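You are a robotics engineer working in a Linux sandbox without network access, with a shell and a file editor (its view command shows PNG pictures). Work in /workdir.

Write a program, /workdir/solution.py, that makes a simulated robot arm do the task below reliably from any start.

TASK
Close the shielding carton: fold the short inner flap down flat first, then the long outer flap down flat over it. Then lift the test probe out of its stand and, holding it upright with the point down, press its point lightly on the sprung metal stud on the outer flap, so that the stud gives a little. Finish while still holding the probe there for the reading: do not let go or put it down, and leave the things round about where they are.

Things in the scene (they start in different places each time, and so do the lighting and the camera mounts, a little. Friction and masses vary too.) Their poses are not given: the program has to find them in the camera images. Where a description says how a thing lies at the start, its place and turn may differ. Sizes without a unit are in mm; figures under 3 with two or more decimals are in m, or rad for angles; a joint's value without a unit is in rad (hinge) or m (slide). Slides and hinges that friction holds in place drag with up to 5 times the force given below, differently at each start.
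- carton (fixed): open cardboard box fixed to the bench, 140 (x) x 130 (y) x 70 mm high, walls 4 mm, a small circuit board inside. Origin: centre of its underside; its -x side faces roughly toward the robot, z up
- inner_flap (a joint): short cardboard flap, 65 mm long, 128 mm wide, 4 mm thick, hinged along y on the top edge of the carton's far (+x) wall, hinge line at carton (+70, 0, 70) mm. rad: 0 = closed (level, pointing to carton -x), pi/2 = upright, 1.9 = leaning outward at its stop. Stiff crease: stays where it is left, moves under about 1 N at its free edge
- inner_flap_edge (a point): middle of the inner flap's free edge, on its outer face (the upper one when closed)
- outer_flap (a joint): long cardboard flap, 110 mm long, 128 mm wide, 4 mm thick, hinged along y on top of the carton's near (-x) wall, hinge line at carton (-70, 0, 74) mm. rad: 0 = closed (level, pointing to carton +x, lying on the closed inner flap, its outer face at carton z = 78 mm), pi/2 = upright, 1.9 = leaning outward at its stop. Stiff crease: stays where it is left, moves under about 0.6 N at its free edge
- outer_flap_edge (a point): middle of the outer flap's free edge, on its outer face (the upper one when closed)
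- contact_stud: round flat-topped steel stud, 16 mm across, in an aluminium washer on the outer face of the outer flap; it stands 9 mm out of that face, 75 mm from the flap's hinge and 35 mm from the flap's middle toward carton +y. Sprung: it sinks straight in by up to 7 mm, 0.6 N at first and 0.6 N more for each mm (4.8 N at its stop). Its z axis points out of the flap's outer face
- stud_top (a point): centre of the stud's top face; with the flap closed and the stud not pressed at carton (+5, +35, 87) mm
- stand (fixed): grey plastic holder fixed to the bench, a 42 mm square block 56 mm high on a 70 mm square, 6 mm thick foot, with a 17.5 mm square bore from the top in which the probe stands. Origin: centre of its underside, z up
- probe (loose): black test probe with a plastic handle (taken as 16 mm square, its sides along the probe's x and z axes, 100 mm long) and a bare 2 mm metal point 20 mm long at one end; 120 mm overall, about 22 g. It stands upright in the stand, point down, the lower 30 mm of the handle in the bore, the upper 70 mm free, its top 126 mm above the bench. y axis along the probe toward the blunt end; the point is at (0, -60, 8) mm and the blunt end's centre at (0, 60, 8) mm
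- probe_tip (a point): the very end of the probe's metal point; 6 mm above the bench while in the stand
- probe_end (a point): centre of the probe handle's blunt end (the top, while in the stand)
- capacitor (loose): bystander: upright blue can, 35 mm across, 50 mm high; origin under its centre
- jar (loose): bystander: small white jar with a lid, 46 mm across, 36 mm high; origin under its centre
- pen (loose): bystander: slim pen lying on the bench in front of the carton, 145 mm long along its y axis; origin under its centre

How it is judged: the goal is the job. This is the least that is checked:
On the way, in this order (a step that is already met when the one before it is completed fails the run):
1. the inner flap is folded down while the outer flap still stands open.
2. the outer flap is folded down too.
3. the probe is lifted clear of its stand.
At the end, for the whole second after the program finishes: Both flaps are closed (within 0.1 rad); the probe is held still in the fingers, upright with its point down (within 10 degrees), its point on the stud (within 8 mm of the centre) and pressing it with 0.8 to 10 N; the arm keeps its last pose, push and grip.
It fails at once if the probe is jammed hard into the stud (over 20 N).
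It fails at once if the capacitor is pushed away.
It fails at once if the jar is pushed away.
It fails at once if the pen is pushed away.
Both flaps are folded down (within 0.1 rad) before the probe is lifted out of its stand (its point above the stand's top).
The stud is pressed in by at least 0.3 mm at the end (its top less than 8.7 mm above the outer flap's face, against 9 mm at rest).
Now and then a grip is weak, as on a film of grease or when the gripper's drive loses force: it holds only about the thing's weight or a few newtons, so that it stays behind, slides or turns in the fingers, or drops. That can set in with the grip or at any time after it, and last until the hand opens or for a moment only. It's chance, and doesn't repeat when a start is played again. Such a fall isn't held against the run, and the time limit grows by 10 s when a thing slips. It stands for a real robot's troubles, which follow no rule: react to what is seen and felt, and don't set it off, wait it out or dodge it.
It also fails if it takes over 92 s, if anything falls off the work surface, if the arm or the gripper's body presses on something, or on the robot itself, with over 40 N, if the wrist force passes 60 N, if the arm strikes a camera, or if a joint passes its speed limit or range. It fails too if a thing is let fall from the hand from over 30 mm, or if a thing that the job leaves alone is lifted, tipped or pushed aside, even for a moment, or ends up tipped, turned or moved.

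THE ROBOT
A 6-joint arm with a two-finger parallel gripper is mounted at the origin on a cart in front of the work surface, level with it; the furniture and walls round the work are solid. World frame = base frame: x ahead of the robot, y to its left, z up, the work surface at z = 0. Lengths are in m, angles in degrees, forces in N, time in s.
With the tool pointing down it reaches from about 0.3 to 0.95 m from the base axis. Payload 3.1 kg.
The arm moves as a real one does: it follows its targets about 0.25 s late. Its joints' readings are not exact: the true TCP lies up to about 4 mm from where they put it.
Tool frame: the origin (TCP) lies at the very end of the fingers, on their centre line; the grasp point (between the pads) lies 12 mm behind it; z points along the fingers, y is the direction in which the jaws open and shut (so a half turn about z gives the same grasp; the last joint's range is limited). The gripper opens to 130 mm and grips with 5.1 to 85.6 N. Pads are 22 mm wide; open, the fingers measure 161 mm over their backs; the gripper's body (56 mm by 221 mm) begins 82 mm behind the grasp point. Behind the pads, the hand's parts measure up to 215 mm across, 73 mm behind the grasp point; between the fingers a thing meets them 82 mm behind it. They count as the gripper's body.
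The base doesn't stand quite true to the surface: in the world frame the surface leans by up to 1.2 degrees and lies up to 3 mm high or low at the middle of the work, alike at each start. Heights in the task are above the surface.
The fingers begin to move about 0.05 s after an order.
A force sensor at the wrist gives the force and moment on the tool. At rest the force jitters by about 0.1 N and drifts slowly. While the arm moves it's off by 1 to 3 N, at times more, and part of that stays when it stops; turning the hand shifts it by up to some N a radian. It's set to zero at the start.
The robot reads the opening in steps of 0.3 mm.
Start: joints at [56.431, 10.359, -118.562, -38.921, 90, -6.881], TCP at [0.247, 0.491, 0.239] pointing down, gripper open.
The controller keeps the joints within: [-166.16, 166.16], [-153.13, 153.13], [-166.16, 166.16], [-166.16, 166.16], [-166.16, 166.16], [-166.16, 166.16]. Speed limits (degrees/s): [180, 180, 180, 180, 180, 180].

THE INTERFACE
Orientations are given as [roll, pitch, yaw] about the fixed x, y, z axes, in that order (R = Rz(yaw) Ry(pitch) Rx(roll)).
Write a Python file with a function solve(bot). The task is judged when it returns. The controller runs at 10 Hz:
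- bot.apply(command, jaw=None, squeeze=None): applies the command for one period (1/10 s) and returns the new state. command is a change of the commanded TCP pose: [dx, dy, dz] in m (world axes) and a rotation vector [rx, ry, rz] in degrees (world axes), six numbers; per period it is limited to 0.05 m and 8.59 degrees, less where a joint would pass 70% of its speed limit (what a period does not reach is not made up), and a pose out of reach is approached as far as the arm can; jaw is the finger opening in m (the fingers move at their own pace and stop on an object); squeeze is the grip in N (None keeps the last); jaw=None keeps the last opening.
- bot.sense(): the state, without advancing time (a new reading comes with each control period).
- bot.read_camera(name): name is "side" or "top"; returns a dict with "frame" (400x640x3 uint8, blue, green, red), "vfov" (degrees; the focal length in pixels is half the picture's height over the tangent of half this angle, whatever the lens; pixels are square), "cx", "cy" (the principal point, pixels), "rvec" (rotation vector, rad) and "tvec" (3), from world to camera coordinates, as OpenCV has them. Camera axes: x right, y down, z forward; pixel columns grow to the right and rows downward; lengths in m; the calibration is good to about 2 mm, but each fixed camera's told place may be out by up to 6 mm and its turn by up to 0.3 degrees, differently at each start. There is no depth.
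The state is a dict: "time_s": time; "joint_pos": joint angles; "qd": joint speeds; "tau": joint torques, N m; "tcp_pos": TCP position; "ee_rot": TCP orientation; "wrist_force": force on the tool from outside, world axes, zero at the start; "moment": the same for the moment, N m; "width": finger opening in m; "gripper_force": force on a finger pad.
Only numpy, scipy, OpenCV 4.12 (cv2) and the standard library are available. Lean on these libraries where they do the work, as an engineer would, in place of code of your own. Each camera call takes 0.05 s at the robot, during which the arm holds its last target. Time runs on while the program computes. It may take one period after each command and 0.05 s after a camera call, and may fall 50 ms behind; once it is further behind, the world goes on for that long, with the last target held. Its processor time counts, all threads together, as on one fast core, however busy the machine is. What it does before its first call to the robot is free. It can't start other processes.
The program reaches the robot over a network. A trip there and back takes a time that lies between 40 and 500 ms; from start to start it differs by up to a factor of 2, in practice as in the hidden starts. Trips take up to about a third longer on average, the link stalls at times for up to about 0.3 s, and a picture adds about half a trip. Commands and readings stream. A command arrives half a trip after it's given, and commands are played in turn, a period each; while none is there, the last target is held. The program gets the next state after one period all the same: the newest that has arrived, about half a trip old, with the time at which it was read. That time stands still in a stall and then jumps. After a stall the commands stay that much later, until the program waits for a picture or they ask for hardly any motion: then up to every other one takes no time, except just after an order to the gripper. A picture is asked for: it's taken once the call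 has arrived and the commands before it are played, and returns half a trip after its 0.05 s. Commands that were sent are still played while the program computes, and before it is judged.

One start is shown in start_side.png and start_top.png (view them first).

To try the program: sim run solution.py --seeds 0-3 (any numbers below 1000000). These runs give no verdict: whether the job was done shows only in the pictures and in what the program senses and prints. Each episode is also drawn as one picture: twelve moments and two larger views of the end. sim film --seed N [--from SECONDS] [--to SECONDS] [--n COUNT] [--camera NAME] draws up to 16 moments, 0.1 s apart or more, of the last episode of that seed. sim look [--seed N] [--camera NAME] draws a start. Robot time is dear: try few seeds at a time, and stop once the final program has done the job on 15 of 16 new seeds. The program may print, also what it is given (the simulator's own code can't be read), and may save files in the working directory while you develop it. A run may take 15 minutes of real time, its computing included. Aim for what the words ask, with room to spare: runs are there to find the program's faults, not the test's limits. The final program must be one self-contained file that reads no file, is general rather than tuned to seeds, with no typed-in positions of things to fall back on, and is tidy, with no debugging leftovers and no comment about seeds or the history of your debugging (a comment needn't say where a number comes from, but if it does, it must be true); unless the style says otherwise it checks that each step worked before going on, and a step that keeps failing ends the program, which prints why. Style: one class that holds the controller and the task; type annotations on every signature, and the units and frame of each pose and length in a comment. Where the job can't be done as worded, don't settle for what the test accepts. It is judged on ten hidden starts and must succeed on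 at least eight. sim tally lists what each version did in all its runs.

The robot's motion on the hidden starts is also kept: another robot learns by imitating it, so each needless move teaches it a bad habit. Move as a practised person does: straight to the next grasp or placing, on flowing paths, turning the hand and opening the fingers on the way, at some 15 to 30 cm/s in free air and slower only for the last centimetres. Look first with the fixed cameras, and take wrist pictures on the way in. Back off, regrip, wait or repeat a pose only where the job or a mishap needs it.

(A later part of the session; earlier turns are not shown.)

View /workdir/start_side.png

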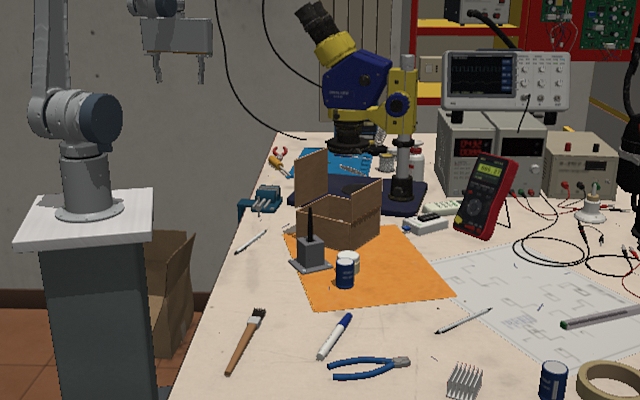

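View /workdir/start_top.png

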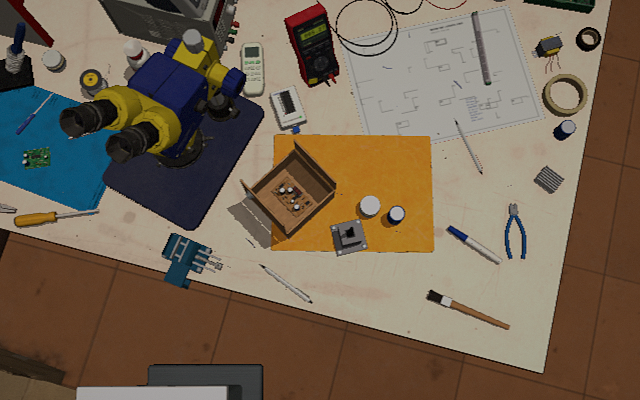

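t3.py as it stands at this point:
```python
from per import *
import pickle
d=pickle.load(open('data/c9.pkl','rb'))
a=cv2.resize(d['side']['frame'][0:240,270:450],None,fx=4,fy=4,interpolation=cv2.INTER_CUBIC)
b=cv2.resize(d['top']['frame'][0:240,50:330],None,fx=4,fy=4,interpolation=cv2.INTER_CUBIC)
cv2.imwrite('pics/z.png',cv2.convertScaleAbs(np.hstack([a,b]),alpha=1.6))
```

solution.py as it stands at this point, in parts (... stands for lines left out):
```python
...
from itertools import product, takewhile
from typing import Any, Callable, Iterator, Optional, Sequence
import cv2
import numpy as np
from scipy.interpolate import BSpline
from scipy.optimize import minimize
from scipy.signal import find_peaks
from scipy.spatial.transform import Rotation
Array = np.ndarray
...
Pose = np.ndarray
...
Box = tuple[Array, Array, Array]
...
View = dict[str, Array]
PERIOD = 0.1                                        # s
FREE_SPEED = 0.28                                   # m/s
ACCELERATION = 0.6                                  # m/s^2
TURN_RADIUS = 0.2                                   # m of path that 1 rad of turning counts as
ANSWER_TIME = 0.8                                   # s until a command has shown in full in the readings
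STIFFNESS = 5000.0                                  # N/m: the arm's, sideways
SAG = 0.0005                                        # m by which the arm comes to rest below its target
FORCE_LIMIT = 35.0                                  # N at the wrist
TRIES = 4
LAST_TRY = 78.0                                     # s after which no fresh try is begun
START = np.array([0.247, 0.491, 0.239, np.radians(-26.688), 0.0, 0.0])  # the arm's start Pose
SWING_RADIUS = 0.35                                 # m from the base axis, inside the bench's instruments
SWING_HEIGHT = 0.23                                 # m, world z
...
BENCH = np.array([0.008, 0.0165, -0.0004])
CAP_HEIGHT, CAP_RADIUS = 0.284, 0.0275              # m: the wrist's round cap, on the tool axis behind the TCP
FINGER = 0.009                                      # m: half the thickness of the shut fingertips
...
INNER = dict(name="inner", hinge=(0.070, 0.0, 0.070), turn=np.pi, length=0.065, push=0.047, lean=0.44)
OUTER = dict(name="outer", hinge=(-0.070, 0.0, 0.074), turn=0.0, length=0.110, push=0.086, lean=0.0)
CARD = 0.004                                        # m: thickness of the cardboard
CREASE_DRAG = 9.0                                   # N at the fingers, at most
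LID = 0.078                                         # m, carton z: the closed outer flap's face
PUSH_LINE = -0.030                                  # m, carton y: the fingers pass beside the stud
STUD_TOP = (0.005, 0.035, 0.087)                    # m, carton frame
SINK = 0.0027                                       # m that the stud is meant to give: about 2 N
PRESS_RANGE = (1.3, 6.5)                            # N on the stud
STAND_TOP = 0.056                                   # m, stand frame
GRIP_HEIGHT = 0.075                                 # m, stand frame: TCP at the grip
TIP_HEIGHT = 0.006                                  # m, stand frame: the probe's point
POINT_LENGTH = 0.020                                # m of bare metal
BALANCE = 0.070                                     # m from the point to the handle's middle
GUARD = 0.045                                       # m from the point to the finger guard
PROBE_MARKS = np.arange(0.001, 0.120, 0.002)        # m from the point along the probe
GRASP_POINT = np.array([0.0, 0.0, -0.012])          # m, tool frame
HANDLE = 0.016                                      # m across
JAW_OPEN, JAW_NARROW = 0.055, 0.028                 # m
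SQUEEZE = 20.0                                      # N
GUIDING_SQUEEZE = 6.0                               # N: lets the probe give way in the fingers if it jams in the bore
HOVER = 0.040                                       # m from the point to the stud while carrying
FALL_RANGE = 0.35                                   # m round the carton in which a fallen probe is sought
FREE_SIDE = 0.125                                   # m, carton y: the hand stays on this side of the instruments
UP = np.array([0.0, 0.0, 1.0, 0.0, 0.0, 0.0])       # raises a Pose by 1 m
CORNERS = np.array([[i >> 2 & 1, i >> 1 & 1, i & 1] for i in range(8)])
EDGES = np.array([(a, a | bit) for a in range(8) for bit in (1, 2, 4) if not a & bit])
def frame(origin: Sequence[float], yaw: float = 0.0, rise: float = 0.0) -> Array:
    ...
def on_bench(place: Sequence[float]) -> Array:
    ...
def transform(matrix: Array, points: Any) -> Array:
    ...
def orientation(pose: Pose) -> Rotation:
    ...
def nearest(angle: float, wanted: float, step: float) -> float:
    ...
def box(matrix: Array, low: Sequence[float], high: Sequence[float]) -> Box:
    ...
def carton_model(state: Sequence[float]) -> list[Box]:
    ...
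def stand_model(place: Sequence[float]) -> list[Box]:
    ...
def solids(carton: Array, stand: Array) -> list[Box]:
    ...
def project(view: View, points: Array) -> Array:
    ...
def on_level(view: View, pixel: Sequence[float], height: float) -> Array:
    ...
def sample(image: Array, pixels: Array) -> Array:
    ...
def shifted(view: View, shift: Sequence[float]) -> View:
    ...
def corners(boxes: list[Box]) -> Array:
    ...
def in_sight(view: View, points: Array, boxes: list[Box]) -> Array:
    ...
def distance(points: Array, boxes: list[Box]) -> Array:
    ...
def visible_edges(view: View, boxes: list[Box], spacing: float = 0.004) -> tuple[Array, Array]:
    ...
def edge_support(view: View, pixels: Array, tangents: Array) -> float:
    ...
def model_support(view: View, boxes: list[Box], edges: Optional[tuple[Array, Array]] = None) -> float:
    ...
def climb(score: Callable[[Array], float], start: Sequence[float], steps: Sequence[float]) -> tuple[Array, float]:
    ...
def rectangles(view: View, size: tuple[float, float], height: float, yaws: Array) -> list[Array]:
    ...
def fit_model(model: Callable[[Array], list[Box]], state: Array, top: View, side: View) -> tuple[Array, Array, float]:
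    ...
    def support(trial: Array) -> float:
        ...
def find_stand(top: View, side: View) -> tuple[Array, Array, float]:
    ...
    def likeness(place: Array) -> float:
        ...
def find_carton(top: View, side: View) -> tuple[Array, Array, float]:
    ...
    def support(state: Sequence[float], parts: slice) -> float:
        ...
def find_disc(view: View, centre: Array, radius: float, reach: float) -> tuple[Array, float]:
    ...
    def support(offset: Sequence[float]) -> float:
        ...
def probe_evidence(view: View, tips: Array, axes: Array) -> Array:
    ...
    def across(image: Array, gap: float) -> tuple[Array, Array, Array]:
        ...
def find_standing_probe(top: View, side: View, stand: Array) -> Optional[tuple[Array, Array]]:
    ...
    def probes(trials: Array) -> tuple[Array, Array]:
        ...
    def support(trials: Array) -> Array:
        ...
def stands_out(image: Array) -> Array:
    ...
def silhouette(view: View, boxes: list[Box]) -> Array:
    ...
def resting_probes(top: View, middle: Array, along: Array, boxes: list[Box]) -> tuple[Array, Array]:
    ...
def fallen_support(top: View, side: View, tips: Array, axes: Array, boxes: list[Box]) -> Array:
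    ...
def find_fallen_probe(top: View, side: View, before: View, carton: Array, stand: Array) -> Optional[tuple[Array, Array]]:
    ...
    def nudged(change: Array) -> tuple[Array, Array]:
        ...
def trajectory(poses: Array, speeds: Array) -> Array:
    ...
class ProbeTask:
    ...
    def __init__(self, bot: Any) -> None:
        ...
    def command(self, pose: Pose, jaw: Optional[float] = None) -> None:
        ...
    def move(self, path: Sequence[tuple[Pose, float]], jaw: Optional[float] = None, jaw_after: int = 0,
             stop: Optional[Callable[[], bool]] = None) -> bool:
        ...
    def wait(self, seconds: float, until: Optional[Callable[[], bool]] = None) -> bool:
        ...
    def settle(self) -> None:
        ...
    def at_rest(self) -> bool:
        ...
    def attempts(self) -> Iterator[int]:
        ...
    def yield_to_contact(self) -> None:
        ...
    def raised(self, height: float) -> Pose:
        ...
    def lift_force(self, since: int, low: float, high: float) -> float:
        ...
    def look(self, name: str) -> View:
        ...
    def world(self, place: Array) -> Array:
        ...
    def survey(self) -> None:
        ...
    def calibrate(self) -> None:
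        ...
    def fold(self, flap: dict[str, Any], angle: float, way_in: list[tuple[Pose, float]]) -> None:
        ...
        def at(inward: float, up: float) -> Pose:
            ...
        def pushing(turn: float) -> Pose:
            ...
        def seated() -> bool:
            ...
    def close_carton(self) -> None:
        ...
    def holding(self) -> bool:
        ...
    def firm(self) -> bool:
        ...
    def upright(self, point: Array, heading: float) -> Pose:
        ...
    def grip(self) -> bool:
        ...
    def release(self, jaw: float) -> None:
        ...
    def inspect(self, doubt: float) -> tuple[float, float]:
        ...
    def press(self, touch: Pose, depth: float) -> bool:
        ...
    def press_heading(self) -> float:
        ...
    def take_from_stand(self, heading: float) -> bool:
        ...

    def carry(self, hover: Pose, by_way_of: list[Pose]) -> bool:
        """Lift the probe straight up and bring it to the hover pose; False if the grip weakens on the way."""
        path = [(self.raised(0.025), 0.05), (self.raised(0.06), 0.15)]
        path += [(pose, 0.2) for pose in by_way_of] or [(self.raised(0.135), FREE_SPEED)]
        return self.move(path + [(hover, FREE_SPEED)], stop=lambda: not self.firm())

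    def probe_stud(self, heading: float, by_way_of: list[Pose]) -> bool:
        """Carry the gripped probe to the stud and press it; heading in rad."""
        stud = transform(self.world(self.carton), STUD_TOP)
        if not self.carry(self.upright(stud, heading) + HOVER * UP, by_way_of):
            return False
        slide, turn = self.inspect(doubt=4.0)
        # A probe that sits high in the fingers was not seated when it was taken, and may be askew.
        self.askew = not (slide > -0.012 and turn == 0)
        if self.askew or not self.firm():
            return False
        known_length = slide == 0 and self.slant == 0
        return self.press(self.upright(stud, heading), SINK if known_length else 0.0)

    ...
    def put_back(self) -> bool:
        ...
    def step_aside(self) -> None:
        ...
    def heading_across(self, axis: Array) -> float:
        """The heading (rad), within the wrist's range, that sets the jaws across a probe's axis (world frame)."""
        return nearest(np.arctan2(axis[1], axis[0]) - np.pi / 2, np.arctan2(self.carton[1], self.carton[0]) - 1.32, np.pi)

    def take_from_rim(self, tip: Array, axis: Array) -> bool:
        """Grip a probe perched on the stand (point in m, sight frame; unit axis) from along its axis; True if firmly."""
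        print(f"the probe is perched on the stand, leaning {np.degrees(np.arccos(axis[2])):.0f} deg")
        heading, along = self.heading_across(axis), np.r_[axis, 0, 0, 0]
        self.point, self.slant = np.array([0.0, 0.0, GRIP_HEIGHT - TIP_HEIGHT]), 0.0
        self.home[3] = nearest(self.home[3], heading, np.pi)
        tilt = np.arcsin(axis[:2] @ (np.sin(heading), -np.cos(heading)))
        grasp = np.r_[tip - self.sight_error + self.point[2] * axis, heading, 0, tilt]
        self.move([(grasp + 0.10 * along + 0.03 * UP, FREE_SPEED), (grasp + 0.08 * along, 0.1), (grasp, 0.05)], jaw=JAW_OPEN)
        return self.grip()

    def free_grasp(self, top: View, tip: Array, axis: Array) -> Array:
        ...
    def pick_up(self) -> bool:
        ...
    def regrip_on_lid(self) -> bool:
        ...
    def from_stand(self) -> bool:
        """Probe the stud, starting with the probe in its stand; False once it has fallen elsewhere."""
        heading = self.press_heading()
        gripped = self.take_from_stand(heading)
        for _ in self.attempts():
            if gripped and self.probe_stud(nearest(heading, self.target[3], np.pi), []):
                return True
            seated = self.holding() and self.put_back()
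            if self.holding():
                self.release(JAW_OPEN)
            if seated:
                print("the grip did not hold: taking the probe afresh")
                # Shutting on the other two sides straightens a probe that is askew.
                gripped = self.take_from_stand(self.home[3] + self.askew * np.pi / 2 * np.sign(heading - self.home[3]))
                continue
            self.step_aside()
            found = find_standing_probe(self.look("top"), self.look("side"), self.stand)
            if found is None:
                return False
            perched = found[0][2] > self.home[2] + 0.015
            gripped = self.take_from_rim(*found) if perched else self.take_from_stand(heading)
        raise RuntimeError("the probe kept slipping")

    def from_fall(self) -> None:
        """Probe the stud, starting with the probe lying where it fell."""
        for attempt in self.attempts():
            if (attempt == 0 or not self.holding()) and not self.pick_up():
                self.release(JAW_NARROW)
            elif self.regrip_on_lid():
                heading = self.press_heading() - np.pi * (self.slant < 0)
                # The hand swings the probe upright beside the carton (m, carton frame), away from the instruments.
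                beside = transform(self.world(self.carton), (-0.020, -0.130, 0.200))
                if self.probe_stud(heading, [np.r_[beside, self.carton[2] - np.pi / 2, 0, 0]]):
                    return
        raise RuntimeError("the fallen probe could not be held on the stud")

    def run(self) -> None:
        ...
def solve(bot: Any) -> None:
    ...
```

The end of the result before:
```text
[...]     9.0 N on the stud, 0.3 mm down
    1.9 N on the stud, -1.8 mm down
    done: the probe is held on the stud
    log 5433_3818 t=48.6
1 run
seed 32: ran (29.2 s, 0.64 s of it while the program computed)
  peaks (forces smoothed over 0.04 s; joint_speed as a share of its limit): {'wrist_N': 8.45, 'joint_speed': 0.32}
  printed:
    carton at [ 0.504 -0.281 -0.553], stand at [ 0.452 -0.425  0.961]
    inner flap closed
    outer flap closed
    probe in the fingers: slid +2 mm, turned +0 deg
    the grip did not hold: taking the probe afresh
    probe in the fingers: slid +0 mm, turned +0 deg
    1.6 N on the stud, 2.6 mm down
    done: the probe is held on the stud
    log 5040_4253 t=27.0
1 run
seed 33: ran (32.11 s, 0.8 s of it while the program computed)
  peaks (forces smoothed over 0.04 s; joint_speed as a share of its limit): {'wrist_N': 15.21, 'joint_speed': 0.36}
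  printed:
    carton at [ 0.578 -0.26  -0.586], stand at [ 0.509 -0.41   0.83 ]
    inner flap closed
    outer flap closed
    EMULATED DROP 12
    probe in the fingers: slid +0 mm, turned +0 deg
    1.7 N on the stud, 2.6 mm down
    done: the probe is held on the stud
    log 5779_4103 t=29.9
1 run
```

```bash
cd /workdir && python3 - <<'E'
s=open('solution.py').read()
def rep(a,b):
    global s
    assert s.count(a)==1,a
    s=s.replace(a,b)
rep('''    def probe_stud(self, heading: float, by_way_of: list[Pose]) -> bool:
        """Carry the gripped probe to the stud and press it; heading in rad."""''','''    def probe_stud(self, heading: float, by_way_of: list[Pose], known_reach: bool) -> bool:
        """Carry the gripped probe to the stud and press it, by feel alone unless its reach is known; heading in rad."""''')
rep('''        known_length = slide == 0 and self.slant == 0
        return self.press(self.upright(stud, heading), SINK if known_length else 0.0)''','''        return self.press(self.upright(stud, heading), SINK if known_reach and slide == 0 else 0.0)''')
rep("        gripped = self.take_from_stand(heading)\n","        gripped, perched = self.take_from_stand(heading), False\n")
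rep("np.pi), []):","np.pi), [], known_reach=not perched):")
rep('''                gripped = self.take_from_stand(self.home[3] + self.askew * np.pi / 2 * np.sign(heading - self.home[3]))
''','''                turn = np.pi / 2 * np.sign(heading - self.home[3]) if self.askew else 0.0
                gripped, perched = self.take_from_stand(self.home[3] + turn), False
''')
rep("np.pi / 2, 0, 0]]):","np.pi / 2, 0, 0]], known_reach=False):")
rep('''        return nearest(np.arctan2(axis[1], axis[0]) - np.pi / 2, np.arctan2(self.carton[1], self.carton[0]) - 1.32, np.pi)
''','''        mid_range = np.arctan2(self.carton[1], self.carton[0]) - 1.32
        return nearest(np.arctan2(axis[1], axis[0]) - np.pi / 2, mid_range, np.pi)
''')
rep('''        self.move([(grasp + 0.10 * along + 0.03 * UP, FREE_SPEED), (grasp + 0.08 * along, 0.1), (grasp, 0.05)], jaw=JAW_OPEN)
''','''        self.move([(grasp + 0.10 * along + 0.03 * UP, FREE_SPEED), (grasp + 0.08 * along, 0.1), (grasp, 0.05)],
                  jaw=JAW_OPEN)
''')
open('solution.py','w').write(s)
import re,ast
print([i+1 for i,l in enumerate(s.split('\n')) if len(l)>125])
t=ast.parse(s)
for n in ast.walk(t):
    if isinstance(n,ast.FunctionDef):
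        if n.returns is None or any(a.annotation is None and a.arg!='self' for a in n.args.args): print('ann',n.name)
        if len(re.findall(r'\b'+n.name+r'\b',s))<2: print('unused',n.name)
for c in set(re.findall(r'\b[A-Z][A-Z_]{2,}\b',s)):
    if len(re.findall(r'\b'+c+r'\b',s))<2 and not c.startswith(('INTER','MORPH','DIST','WARP')): print('unused',c)
E
sed -n '/# The job/,$p' solution.py; md5sum solution.py; sim run solution.py --seeds 200-203
```

```text
[]
unused __init__
unused ZXY
    # The job

    def from_stand(self) -> bool:
        """Probe the stud, starting with the probe in its stand; False once it has fallen elsewhere."""
        heading = self.press_heading()
        gripped, perched = self.take_from_stand(heading), False
        for _ in self.attempts():
            if gripped and self.probe_stud(nearest(heading, self.target[3], np.pi), [], known_reach=not perched):
                return True
            seated = self.holding() and self.put_back()
            if self.holding():
                self.release(JAW_OPEN)
            if seated:
                print("the grip did not hold: taking the probe afresh")
                # Shutting on the other two sides straightens a probe that is askew.
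                turn = np.pi / 2 * np.sign(heading - self.home[3]) if self.askew else 0.0
                gripped, perched = self.take_from_stand(self.home[3] + turn), False
                continue
            self.step_aside()
            found = find_standing_probe(self.look("top"), self.look("side"), self.stand)
            if found is None:
                return False
            perched = found[0][2] > self.home[2] + 0.015
            gripped = self.take_from_rim(*found) if perched else self.take_from_stand(heading)
        raise RuntimeError("the probe kept slipping")

    def from_fall(self) -> None:
        """Probe the stud, starting with the probe lying where it fell."""
        for attempt in self.attempts():
            if (attempt == 0 or not self.holding()) and not self.pick_up():
                self.release(JAW_NARROW)
            elif self.regrip_on_lid():
                heading = self.press_heading() - np.pi * (self.slant < 0)
                # The hand swings the probe upright beside the carton (m, carton frame), away from the instruments.
                beside = transform(self.world(self.carton), (-0.020, -0.130, 0.200))
                if self.probe_stud(heading, [np.r_[beside, self.carton[2] - np.pi / 2, 0, 0]], known_reach=False):
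                    return
        raise RuntimeError("the fallen probe could not be held on the stud")

    def run(self) -> None:
        """Do the whole job."""
        self.survey()
        self.close_carton()
        self.calibrate()
        if not self.from_stand():
            print("the probe has fallen")
            self.from_fall()
        print("done: the probe is held on the stud")


def solve(bot: Any) -> None:
    """Entry point."""
    cv2.setNumThreads(1)
    try:
        ProbeTask(bot).run()
    except RuntimeError as error:
        print(f"stopped: {error}")
cc10052bb354b02a4abef3a46d10cbd9  solution.py
seed 200: ran (21.07 s, 0.68 s of it while the program computed)
  peaks (forces smoothed over 0.04 s; joint_speed as a share of its limit): {'wrist_N': 9.1, 'joint_speed': 0.3}
  printed:
    carton at [ 0.508 -0.218 -0.471], stand at [ 0.457 -0.371  0.816]
    inner flap closed
    outer flap closed
    probe in the fingers: slid +2 mm, turned +0 deg
    1.9 N on the stud, 2.6 mm down
    done: the probe is held on the stud
seed 201: ran (24.32 s, 0.62 s of it while the program computed)
  peaks (forces smoothed over 0.04 s; joint_speed as a share of its limit): {'wrist_N': 17.48, 'joint_speed': 0.36}
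  printed:
    carton at [ 0.584 -0.255 -0.509], stand at [ 0.534 -0.41   0.895]
    inner flap closed
    outer flap closed
    the grip did not hold: taking the probe afresh
    probe in the fingers: slid +2 mm, turned +0 deg
    1.9 N on the stud, 2.5 mm down
    done: the probe is held on the stud
seed 202: ran (21.6 s, 0.69 s of it while the program computed)
  peaks (forces smoothed over 0.04 s; joint_speed as a share of its limit): {'wrist_N': 17.44, 'joint_speed': 0.32}
  printed:
    carton at [ 0.538 -0.227 -0.496], stand at [ 0.468 -0.374  1.147]
    inner flap closed
    outer flap closed
    probe in the fingers: slid +2 mm, turned +0 deg
    1.9 N on the stud, 2.6 mm down
    done: the probe is held on the stud
seed 203: ran (21.65 s, 0.63 s of it while the program computed)
  peaks (forces smoothed over 0.04 s; joint_speed as a share of its limit): {'wrist_N': 9.7, 'joint_speed': 0.32}
  printed:
    carton at [ 0.514 -0.274 -0.471], stand at [ 0.461 -0.425  0.816]
    inner flap closed
    outer flap closed
    probe in the fingers: slid -2 mm, turned +0 deg
    1.9 N on the stud, 2.6 mm down
    done: the probe is held on the stud
seed 200 drawn, picture: /workdir/pics/film_108_200.png
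seed 201 drawn, picture: /workdir/pics/film_108_201.png
seed 202 drawn, picture: /workdir/pics/film_108_202.png
seed 203 drawn, picture: /workdir/pics/film_108_203.png
4 run
```

View /workdir/pics/film_108_201.png

```bash
cd /workdir && sim run solution.py --seeds 204-207
```

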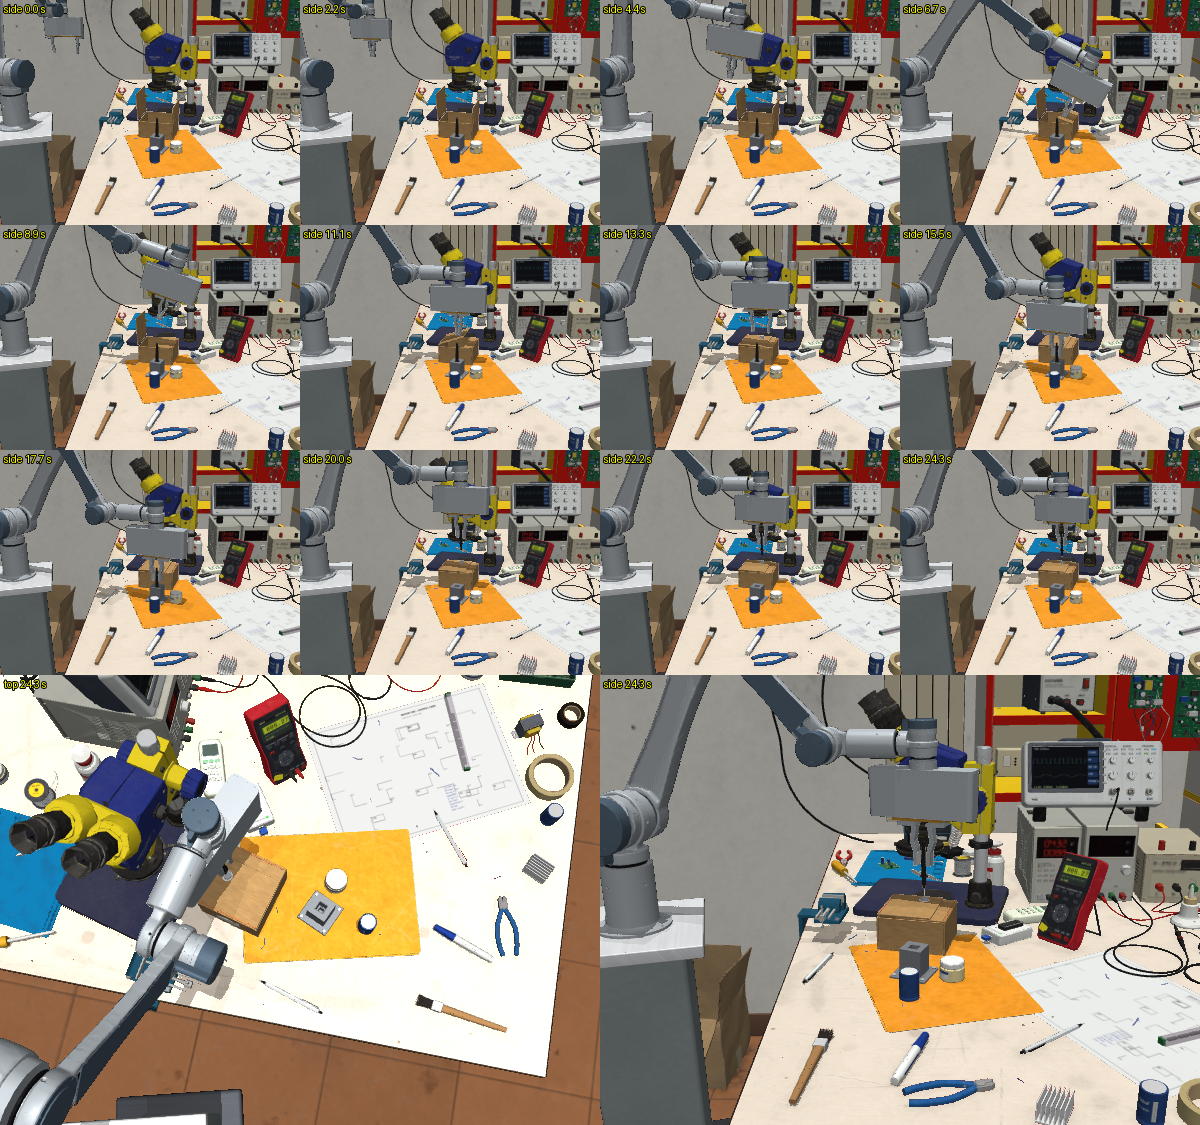

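```text
seed 204: ran (23.11 s, 0.63 s of it while the program computed)
  peaks (forces smoothed over 0.04 s; joint_speed as a share of its limit): {'wrist_N': 17.32, 'joint_speed': 0.37}
  printed:
    carton at [ 0.577 -0.294 -0.434], stand at [ 0.498 -0.44   0.755]
    inner flap closed
    outer flap closed
    probe in the fingers: slid +2 mm, turned +0 deg
    1.7 N on the stud, 2.6 mm down
    done: the probe is held on the stud
seed 205: ran (21.32 s, 0.7 s of it while the program computed)
  peaks (forces smoothed over 0.04 s; joint_speed as a share of its limit): {'wrist_N': 8.66, 'joint_speed': 0.34}
  printed:
    carton at [ 0.547 -0.287 -0.49 ], stand at [ 0.507 -0.438  1.038]
    inner flap closed
    outer flap closed
    probe in the fingers: slid +2 mm, turned +0 deg
    2.0 N on the stud, 2.5 mm down
    done: the probe is held on the stud
seed 206: ran (21.31 s, 0.68 s of it while the program computed)
  peaks (forces smoothed over 0.04 s; joint_speed as a share of its limit): {'wrist_N': 8.91, 'joint_speed': 0.31}
  printed:
    carton at [ 0.528 -0.232 -0.408], stand at [ 0.501 -0.403  1.271]
    inner flap closed
    outer flap closed
    probe in the fingers: slid +4 mm, turned +0 deg
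    1.8 N on the stud, 2.6 mm down
    done: the probe is held on the stud
seed 207: ran (21.35 s, 0.65 s of it while the program computed)
  peaks (forces smoothed over 0.04 s; joint_speed as a share of its limit): {'wrist_N': 8.27, 'joint_speed': 0.36}
  printed:
    carton at [ 0.552 -0.318 -0.499], stand at [ 0.511 -0.473  1.211]
    inner flap closed
    outer flap closed
    probe in the fingers: slid +0 mm, turned +0 deg
    1.9 N on the stud, 2.5 mm down
    done: the probe is held on the stud
seed 204 drawn, picture: /workdir/pics/film_112_204.png
seed 205 drawn, picture: /workdir/pics/film_112_205.png
seed 206 drawn, picture: /workdir/pics/film_112_206.png
seed 207 drawn, picture: /workdir/pics/film_112_207.png
4 run
```

```bash
cd /workdir && sim run solution.py --seeds 208-211 | grep -v drawn; sim run solution.py --seeds 212-215 | grep -v drawn
python3 - <<'E'
import cv2,glob,numpy as np
R=[]
for s in range(200,216):
    f=sorted(glob.glob(f'pics/film_*_{s}.png'))[-1];im=cv2.imread(f)
    c=cv2.resize(im[820:1040,800:1030],None,fx=2.1,fy=2.1,interpolation=cv2.INTER_CUBIC);cv2.putText(c,str(s),(5,22),0,.8,(0,0,255),2);R.append(c)
cv2.imwrite('pics/z.png',np.vstack([np.hstack(R[i:i+4]) for i in range(0,16,4)]))
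R=[]
for s in range(200,216):
    f=sorted(glob.glob(f'pics/film_*_{s}.png'))[-1];im=cv2.imread(f)
    a=im[100:205,80:230];b=im[550:655,980:1130]
    R.append(cv2.resize(np.hstack([a,b]),None,fx=1.7,fy=1.7,interpolation=cv2.INTER_CUBIC))
cv2.imwrite('pics/y.png',np.vstack([np.hstack(R[i:i+4]) for i in range(0,16,4)]))
E
```

View /workdir/pics/z.png

View /workdir/pics/y.png

```text
seed 208: ran (24.71 s, 0.64 s of it while the program computed)
  peaks (forces smoothed over 0.04 s; joint_speed as a share of its limit): {'wrist_N': 7.86, 'joint_speed': 0.34}
  printed:
    carton at [ 0.526 -0.298 -0.346], stand at [ 0.516 -0.457  1.366]
    inner flap closed
    outer flap closed
    the grip did not hold: taking the probe afresh
    probe in the fingers: slid +0 mm, turned +0 deg
    1.9 N on the stud, 2.5 mm down
    done: the probe is held on the stud
seed 209: ran (23.32 s, 0.71 s of it while the program computed)
  peaks (forces smoothed over 0.04 s; joint_speed as a share of its limit): {'wrist_N': 13.24, 'joint_speed': 0.34}
  printed:
    carton at [ 0.554 -0.282 -0.735], stand at [ 0.449 -0.396  0.807]
    inner flap closed
    outer flap closed
    probe in the fingers: slid +0 mm, turned +0 deg
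    1.4 N on the stud, 2.6 mm down
    done: the probe is held on the stud
seed 210: ran (22.63 s, 0.7 s of it while the program computed)
  peaks (forces smoothed over 0.04 s; joint_speed as a share of its limit): {'wrist_N': 13.59, 'joint_speed': 0.32}
  printed:
    carton at [ 0.511 -0.301 -0.342], stand at [ 0.448 -0.447  0.996]
    inner flap closed
    outer flap closed
    probe in the fingers: slid +4 mm, turned +0 deg
    1.8 N on the stud, 2.6 mm down
    done: the probe is held on the stud
seed 211: ran (22.83 s, 0.63 s of it while the program computed)
  peaks (forces smoothed over 0.04 s; joint_speed as a share of its limit): {'wrist_N': 10.13, 'joint_speed': 0.34}
  printed:
    carton at [ 0.53  -0.299 -0.337], stand at [ 0.488 -0.444  1.075]
    inner flap closed
    outer flap closed
    probe in the fingers: slid +0 mm, turned +0 deg
    1.7 N on the stud, 2.6 mm down
    done: the probe is held on the stud
4 run
seed 212: ran (22.88 s, 0.69 s of it while the program computed)
  peaks (forces smoothed over 0.04 s; joint_speed as a share of its limit): {'wrist_N': 8.82, 'joint_speed': 0.34}
  printed:
    carton at [ 0.548 -0.291 -0.328], stand at [ 0.492 -0.448  1.152]
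    inner flap closed
    outer flap closed
    probe in the fingers: slid +0 mm, turned +0 deg
    1.8 N on the stud, 2.6 mm down
    done: the probe is held on the stud
seed 213: ran (21.98 s, 0.67 s of it while the program computed)
  peaks (forces smoothed over 0.04 s; joint_speed as a share of its limit): {'wrist_N': 7.9, 'joint_speed': 0.34}
  printed:
    carton at [ 0.551 -0.238 -0.482], stand at [ 0.491 -0.381  0.565]
    inner flap closed
    outer flap closed
    probe in the fingers: slid +0 mm, turned +0 deg
    1.8 N on the stud, 2.6 mm down
    done: the probe is held on the stud
seed 214: ran (22.03 s, 0.7 s of it while the program computed)
  peaks (forces smoothed over 0.04 s; joint_speed as a share of its limit): {'wrist_N': 9.97, 'joint_speed': 0.33}
  printed:
    carton at [ 0.514 -0.304 -0.57 ], stand at [ 0.445 -0.443  0.397]
    inner flap closed
    outer flap closed
    probe in the fingers: slid +2 mm, turned +0 deg
    1.8 N on the stud, 2.6 mm down
    done: the probe is held on the stud
seed 215: ran (21.66 s, 0.68 s of it while the program computed)
  peaks (forces smoothed over 0.04 s; joint_speed as a share of its limit): {'wrist_N': 15.09, 'joint_speed': 0.32}
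  printed:
    carton at [ 0.52  -0.242 -0.418], stand at [ 0.47  -0.404  1.019]
    inner flap closed
    outer flap closed
    probe in the fingers: slid +0 mm, turned +0 deg
    2.1 N on the stud, 2.6 mm down
    done: the probe is held on the stud
4 run
```

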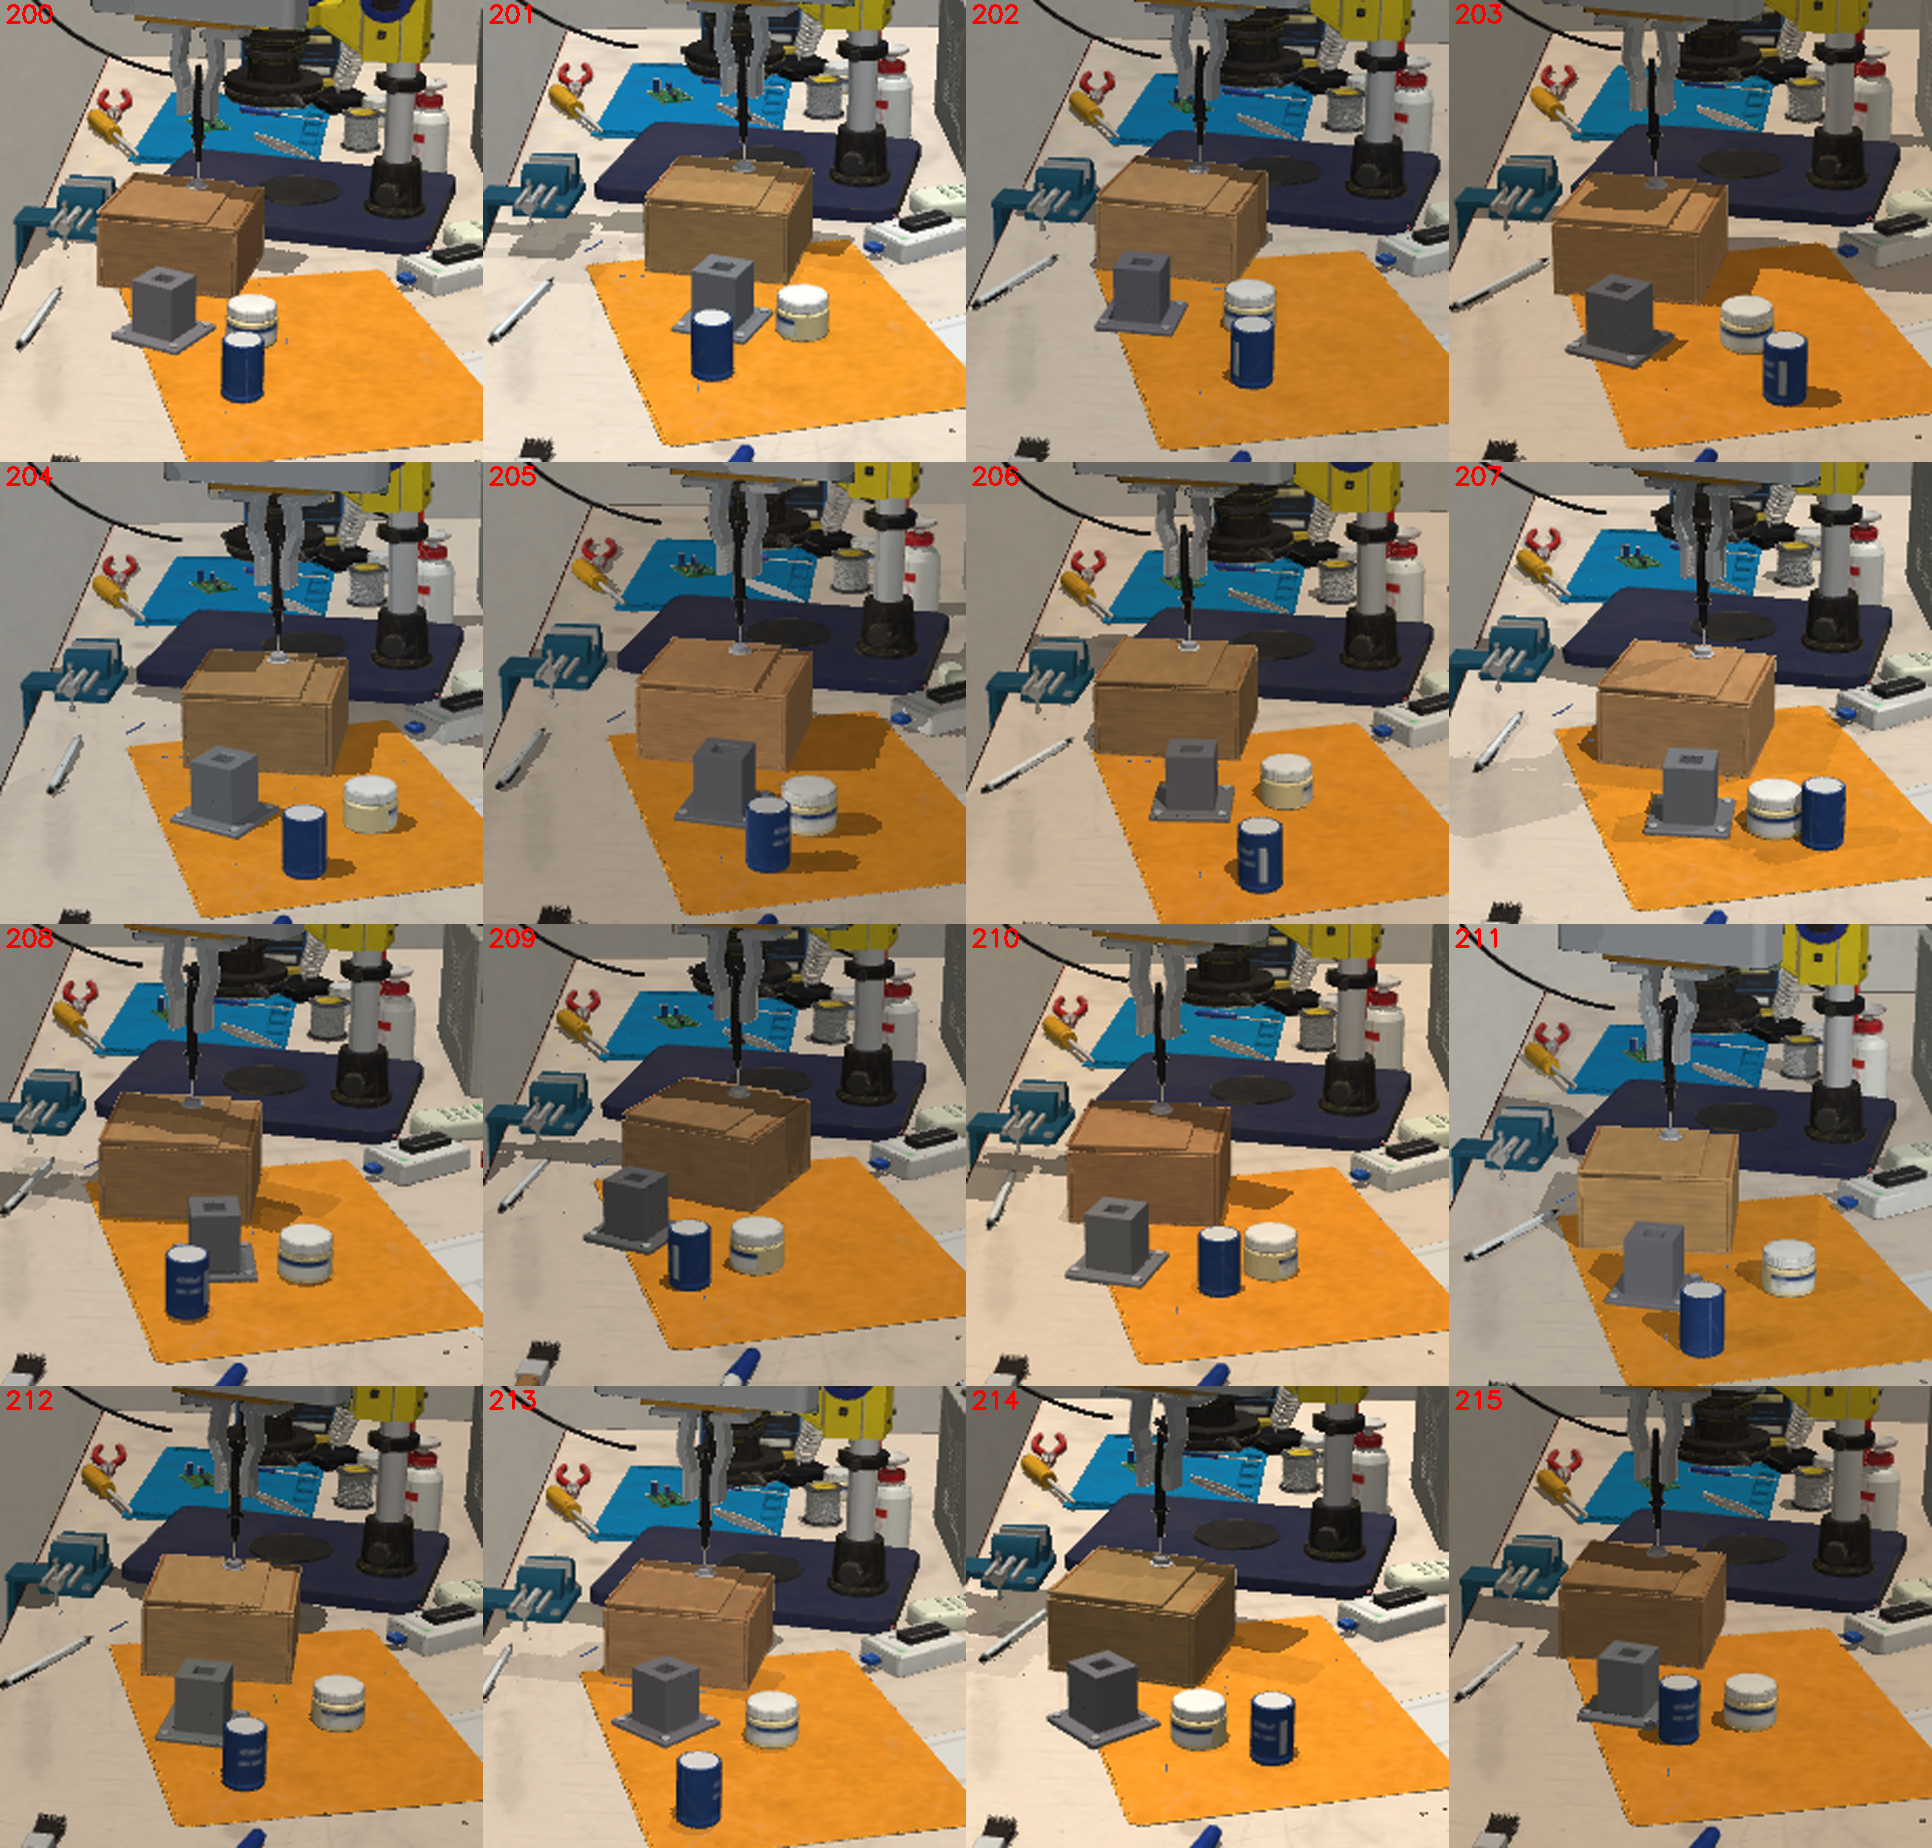

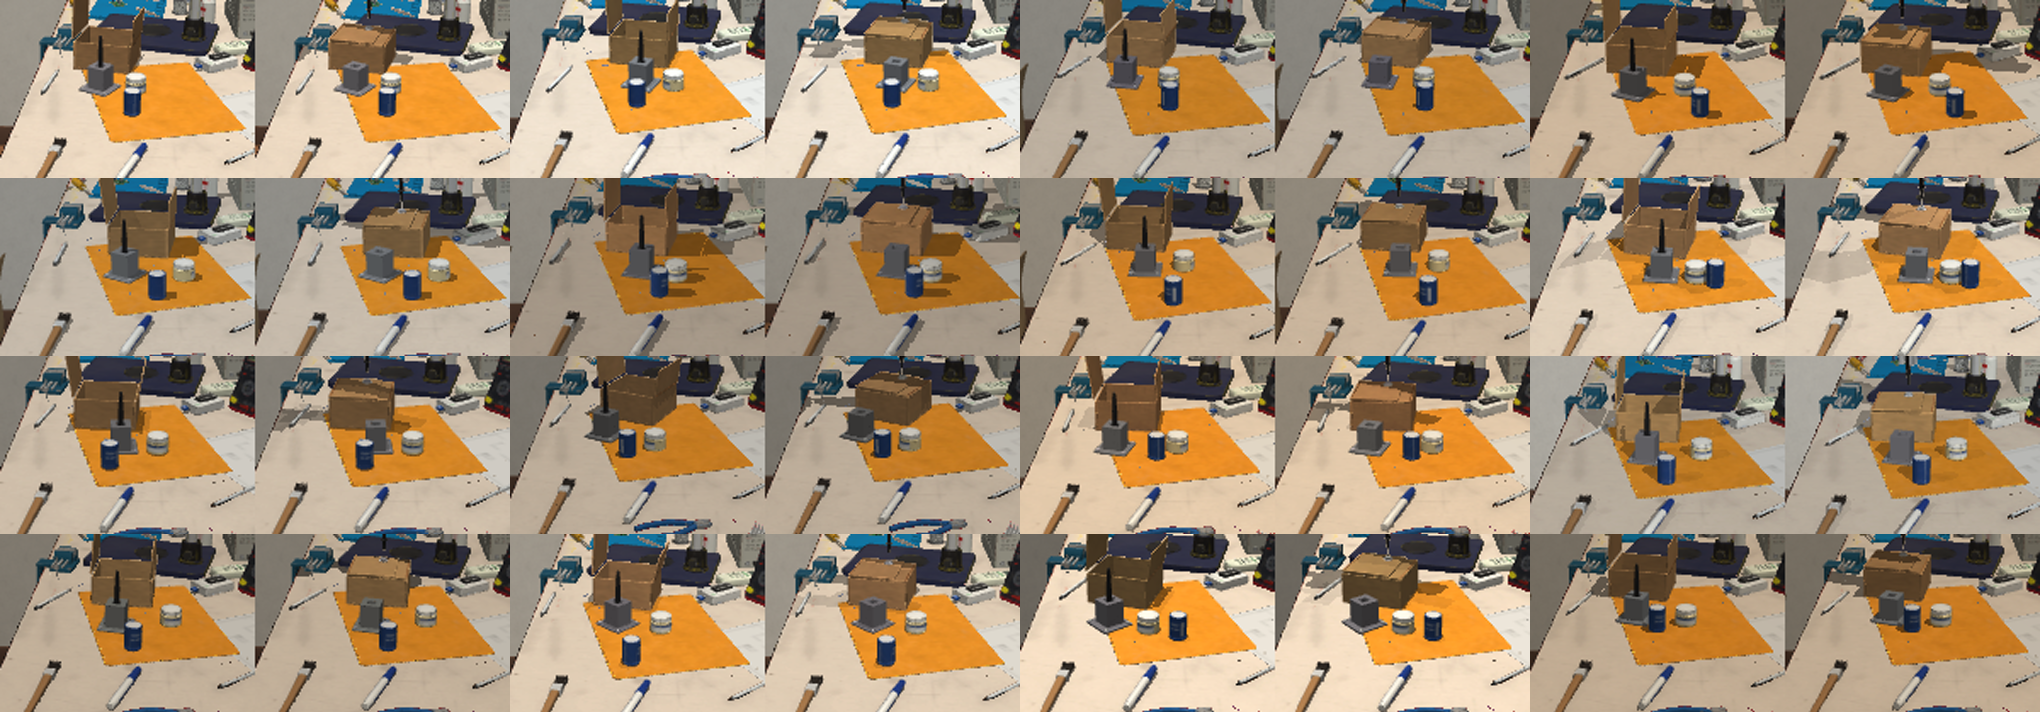

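```bash
cd /workdir && md5sum solution.py; sim tally | tail -25; grep -n -i -E "seed|debug|open\(|pickle" solution.py
```

```text
cc10052bb354b02a4abef3a46d10cbd9  solution.py
versions 1-10: 79 runs
version 11, dev.py: 2 runs, on seeds 18-19; peak wrist force 13 N, highest fall 15 mm, largest shift of a thing to be left alone 0 mm
version 12, dev.py: 2 runs, on seeds 20-21; peak wrist force 17 N, highest fall 29 mm, largest shift of a thing to be left alone 0 mm
version 13, dev.py: 4 runs, on seeds 22-25; peak wrist force 12 N, highest fall 0 mm, largest shift of a thing to be left alone 0 mm
version 14, dev.py: 6 runs, on seeds 22-27; peak wrist force 27 N, highest fall 0 mm, largest shift of a thing to be left alone 0 mm
version 15, dev.py: 1 runs, on seeds 28; peak wrist force 15 N, highest fall 0 mm, largest shift of a thing to be left alone 0 mm
version 16, dev.py: 2 runs, on seeds 29-30; peak wrist force 59 N, highest fall 39 mm, largest shift of a thing to be left alone 0 mm
version 17, dev.py: 2 runs, on seeds 29-30; peak wrist force 13 N, highest fall 49 mm, largest shift of a thing to be left alone 0 mm
version 18, dev.py: 3 runs, on seeds 29-31; peak wrist force 21 N, highest fall 24 mm, largest shift of a thing to be left alone 0 mm
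version 19, dev.py: 1 runs, on seeds 31; peak wrist force 17 N, highest fall 23 mm, largest shift of a thing to be left alone 0 mm
version 20, dev.py: 1 runs, on seeds 32; peak wrist force 8 N, highest fall 0 mm, largest shift of a thing to be left alone 0 mm
version 21, dev.py: 1 runs, on seeds 33; peak wrist force 15 N, highest fall 32 mm, largest shift of a thing to be left alone 0 mm
version 22, solution.py as it stands: 16 runs, on seeds 200-215; peak wrist force 18 N, highest fall 0 mm, largest shift of a thing to be left alone 0 mm
```

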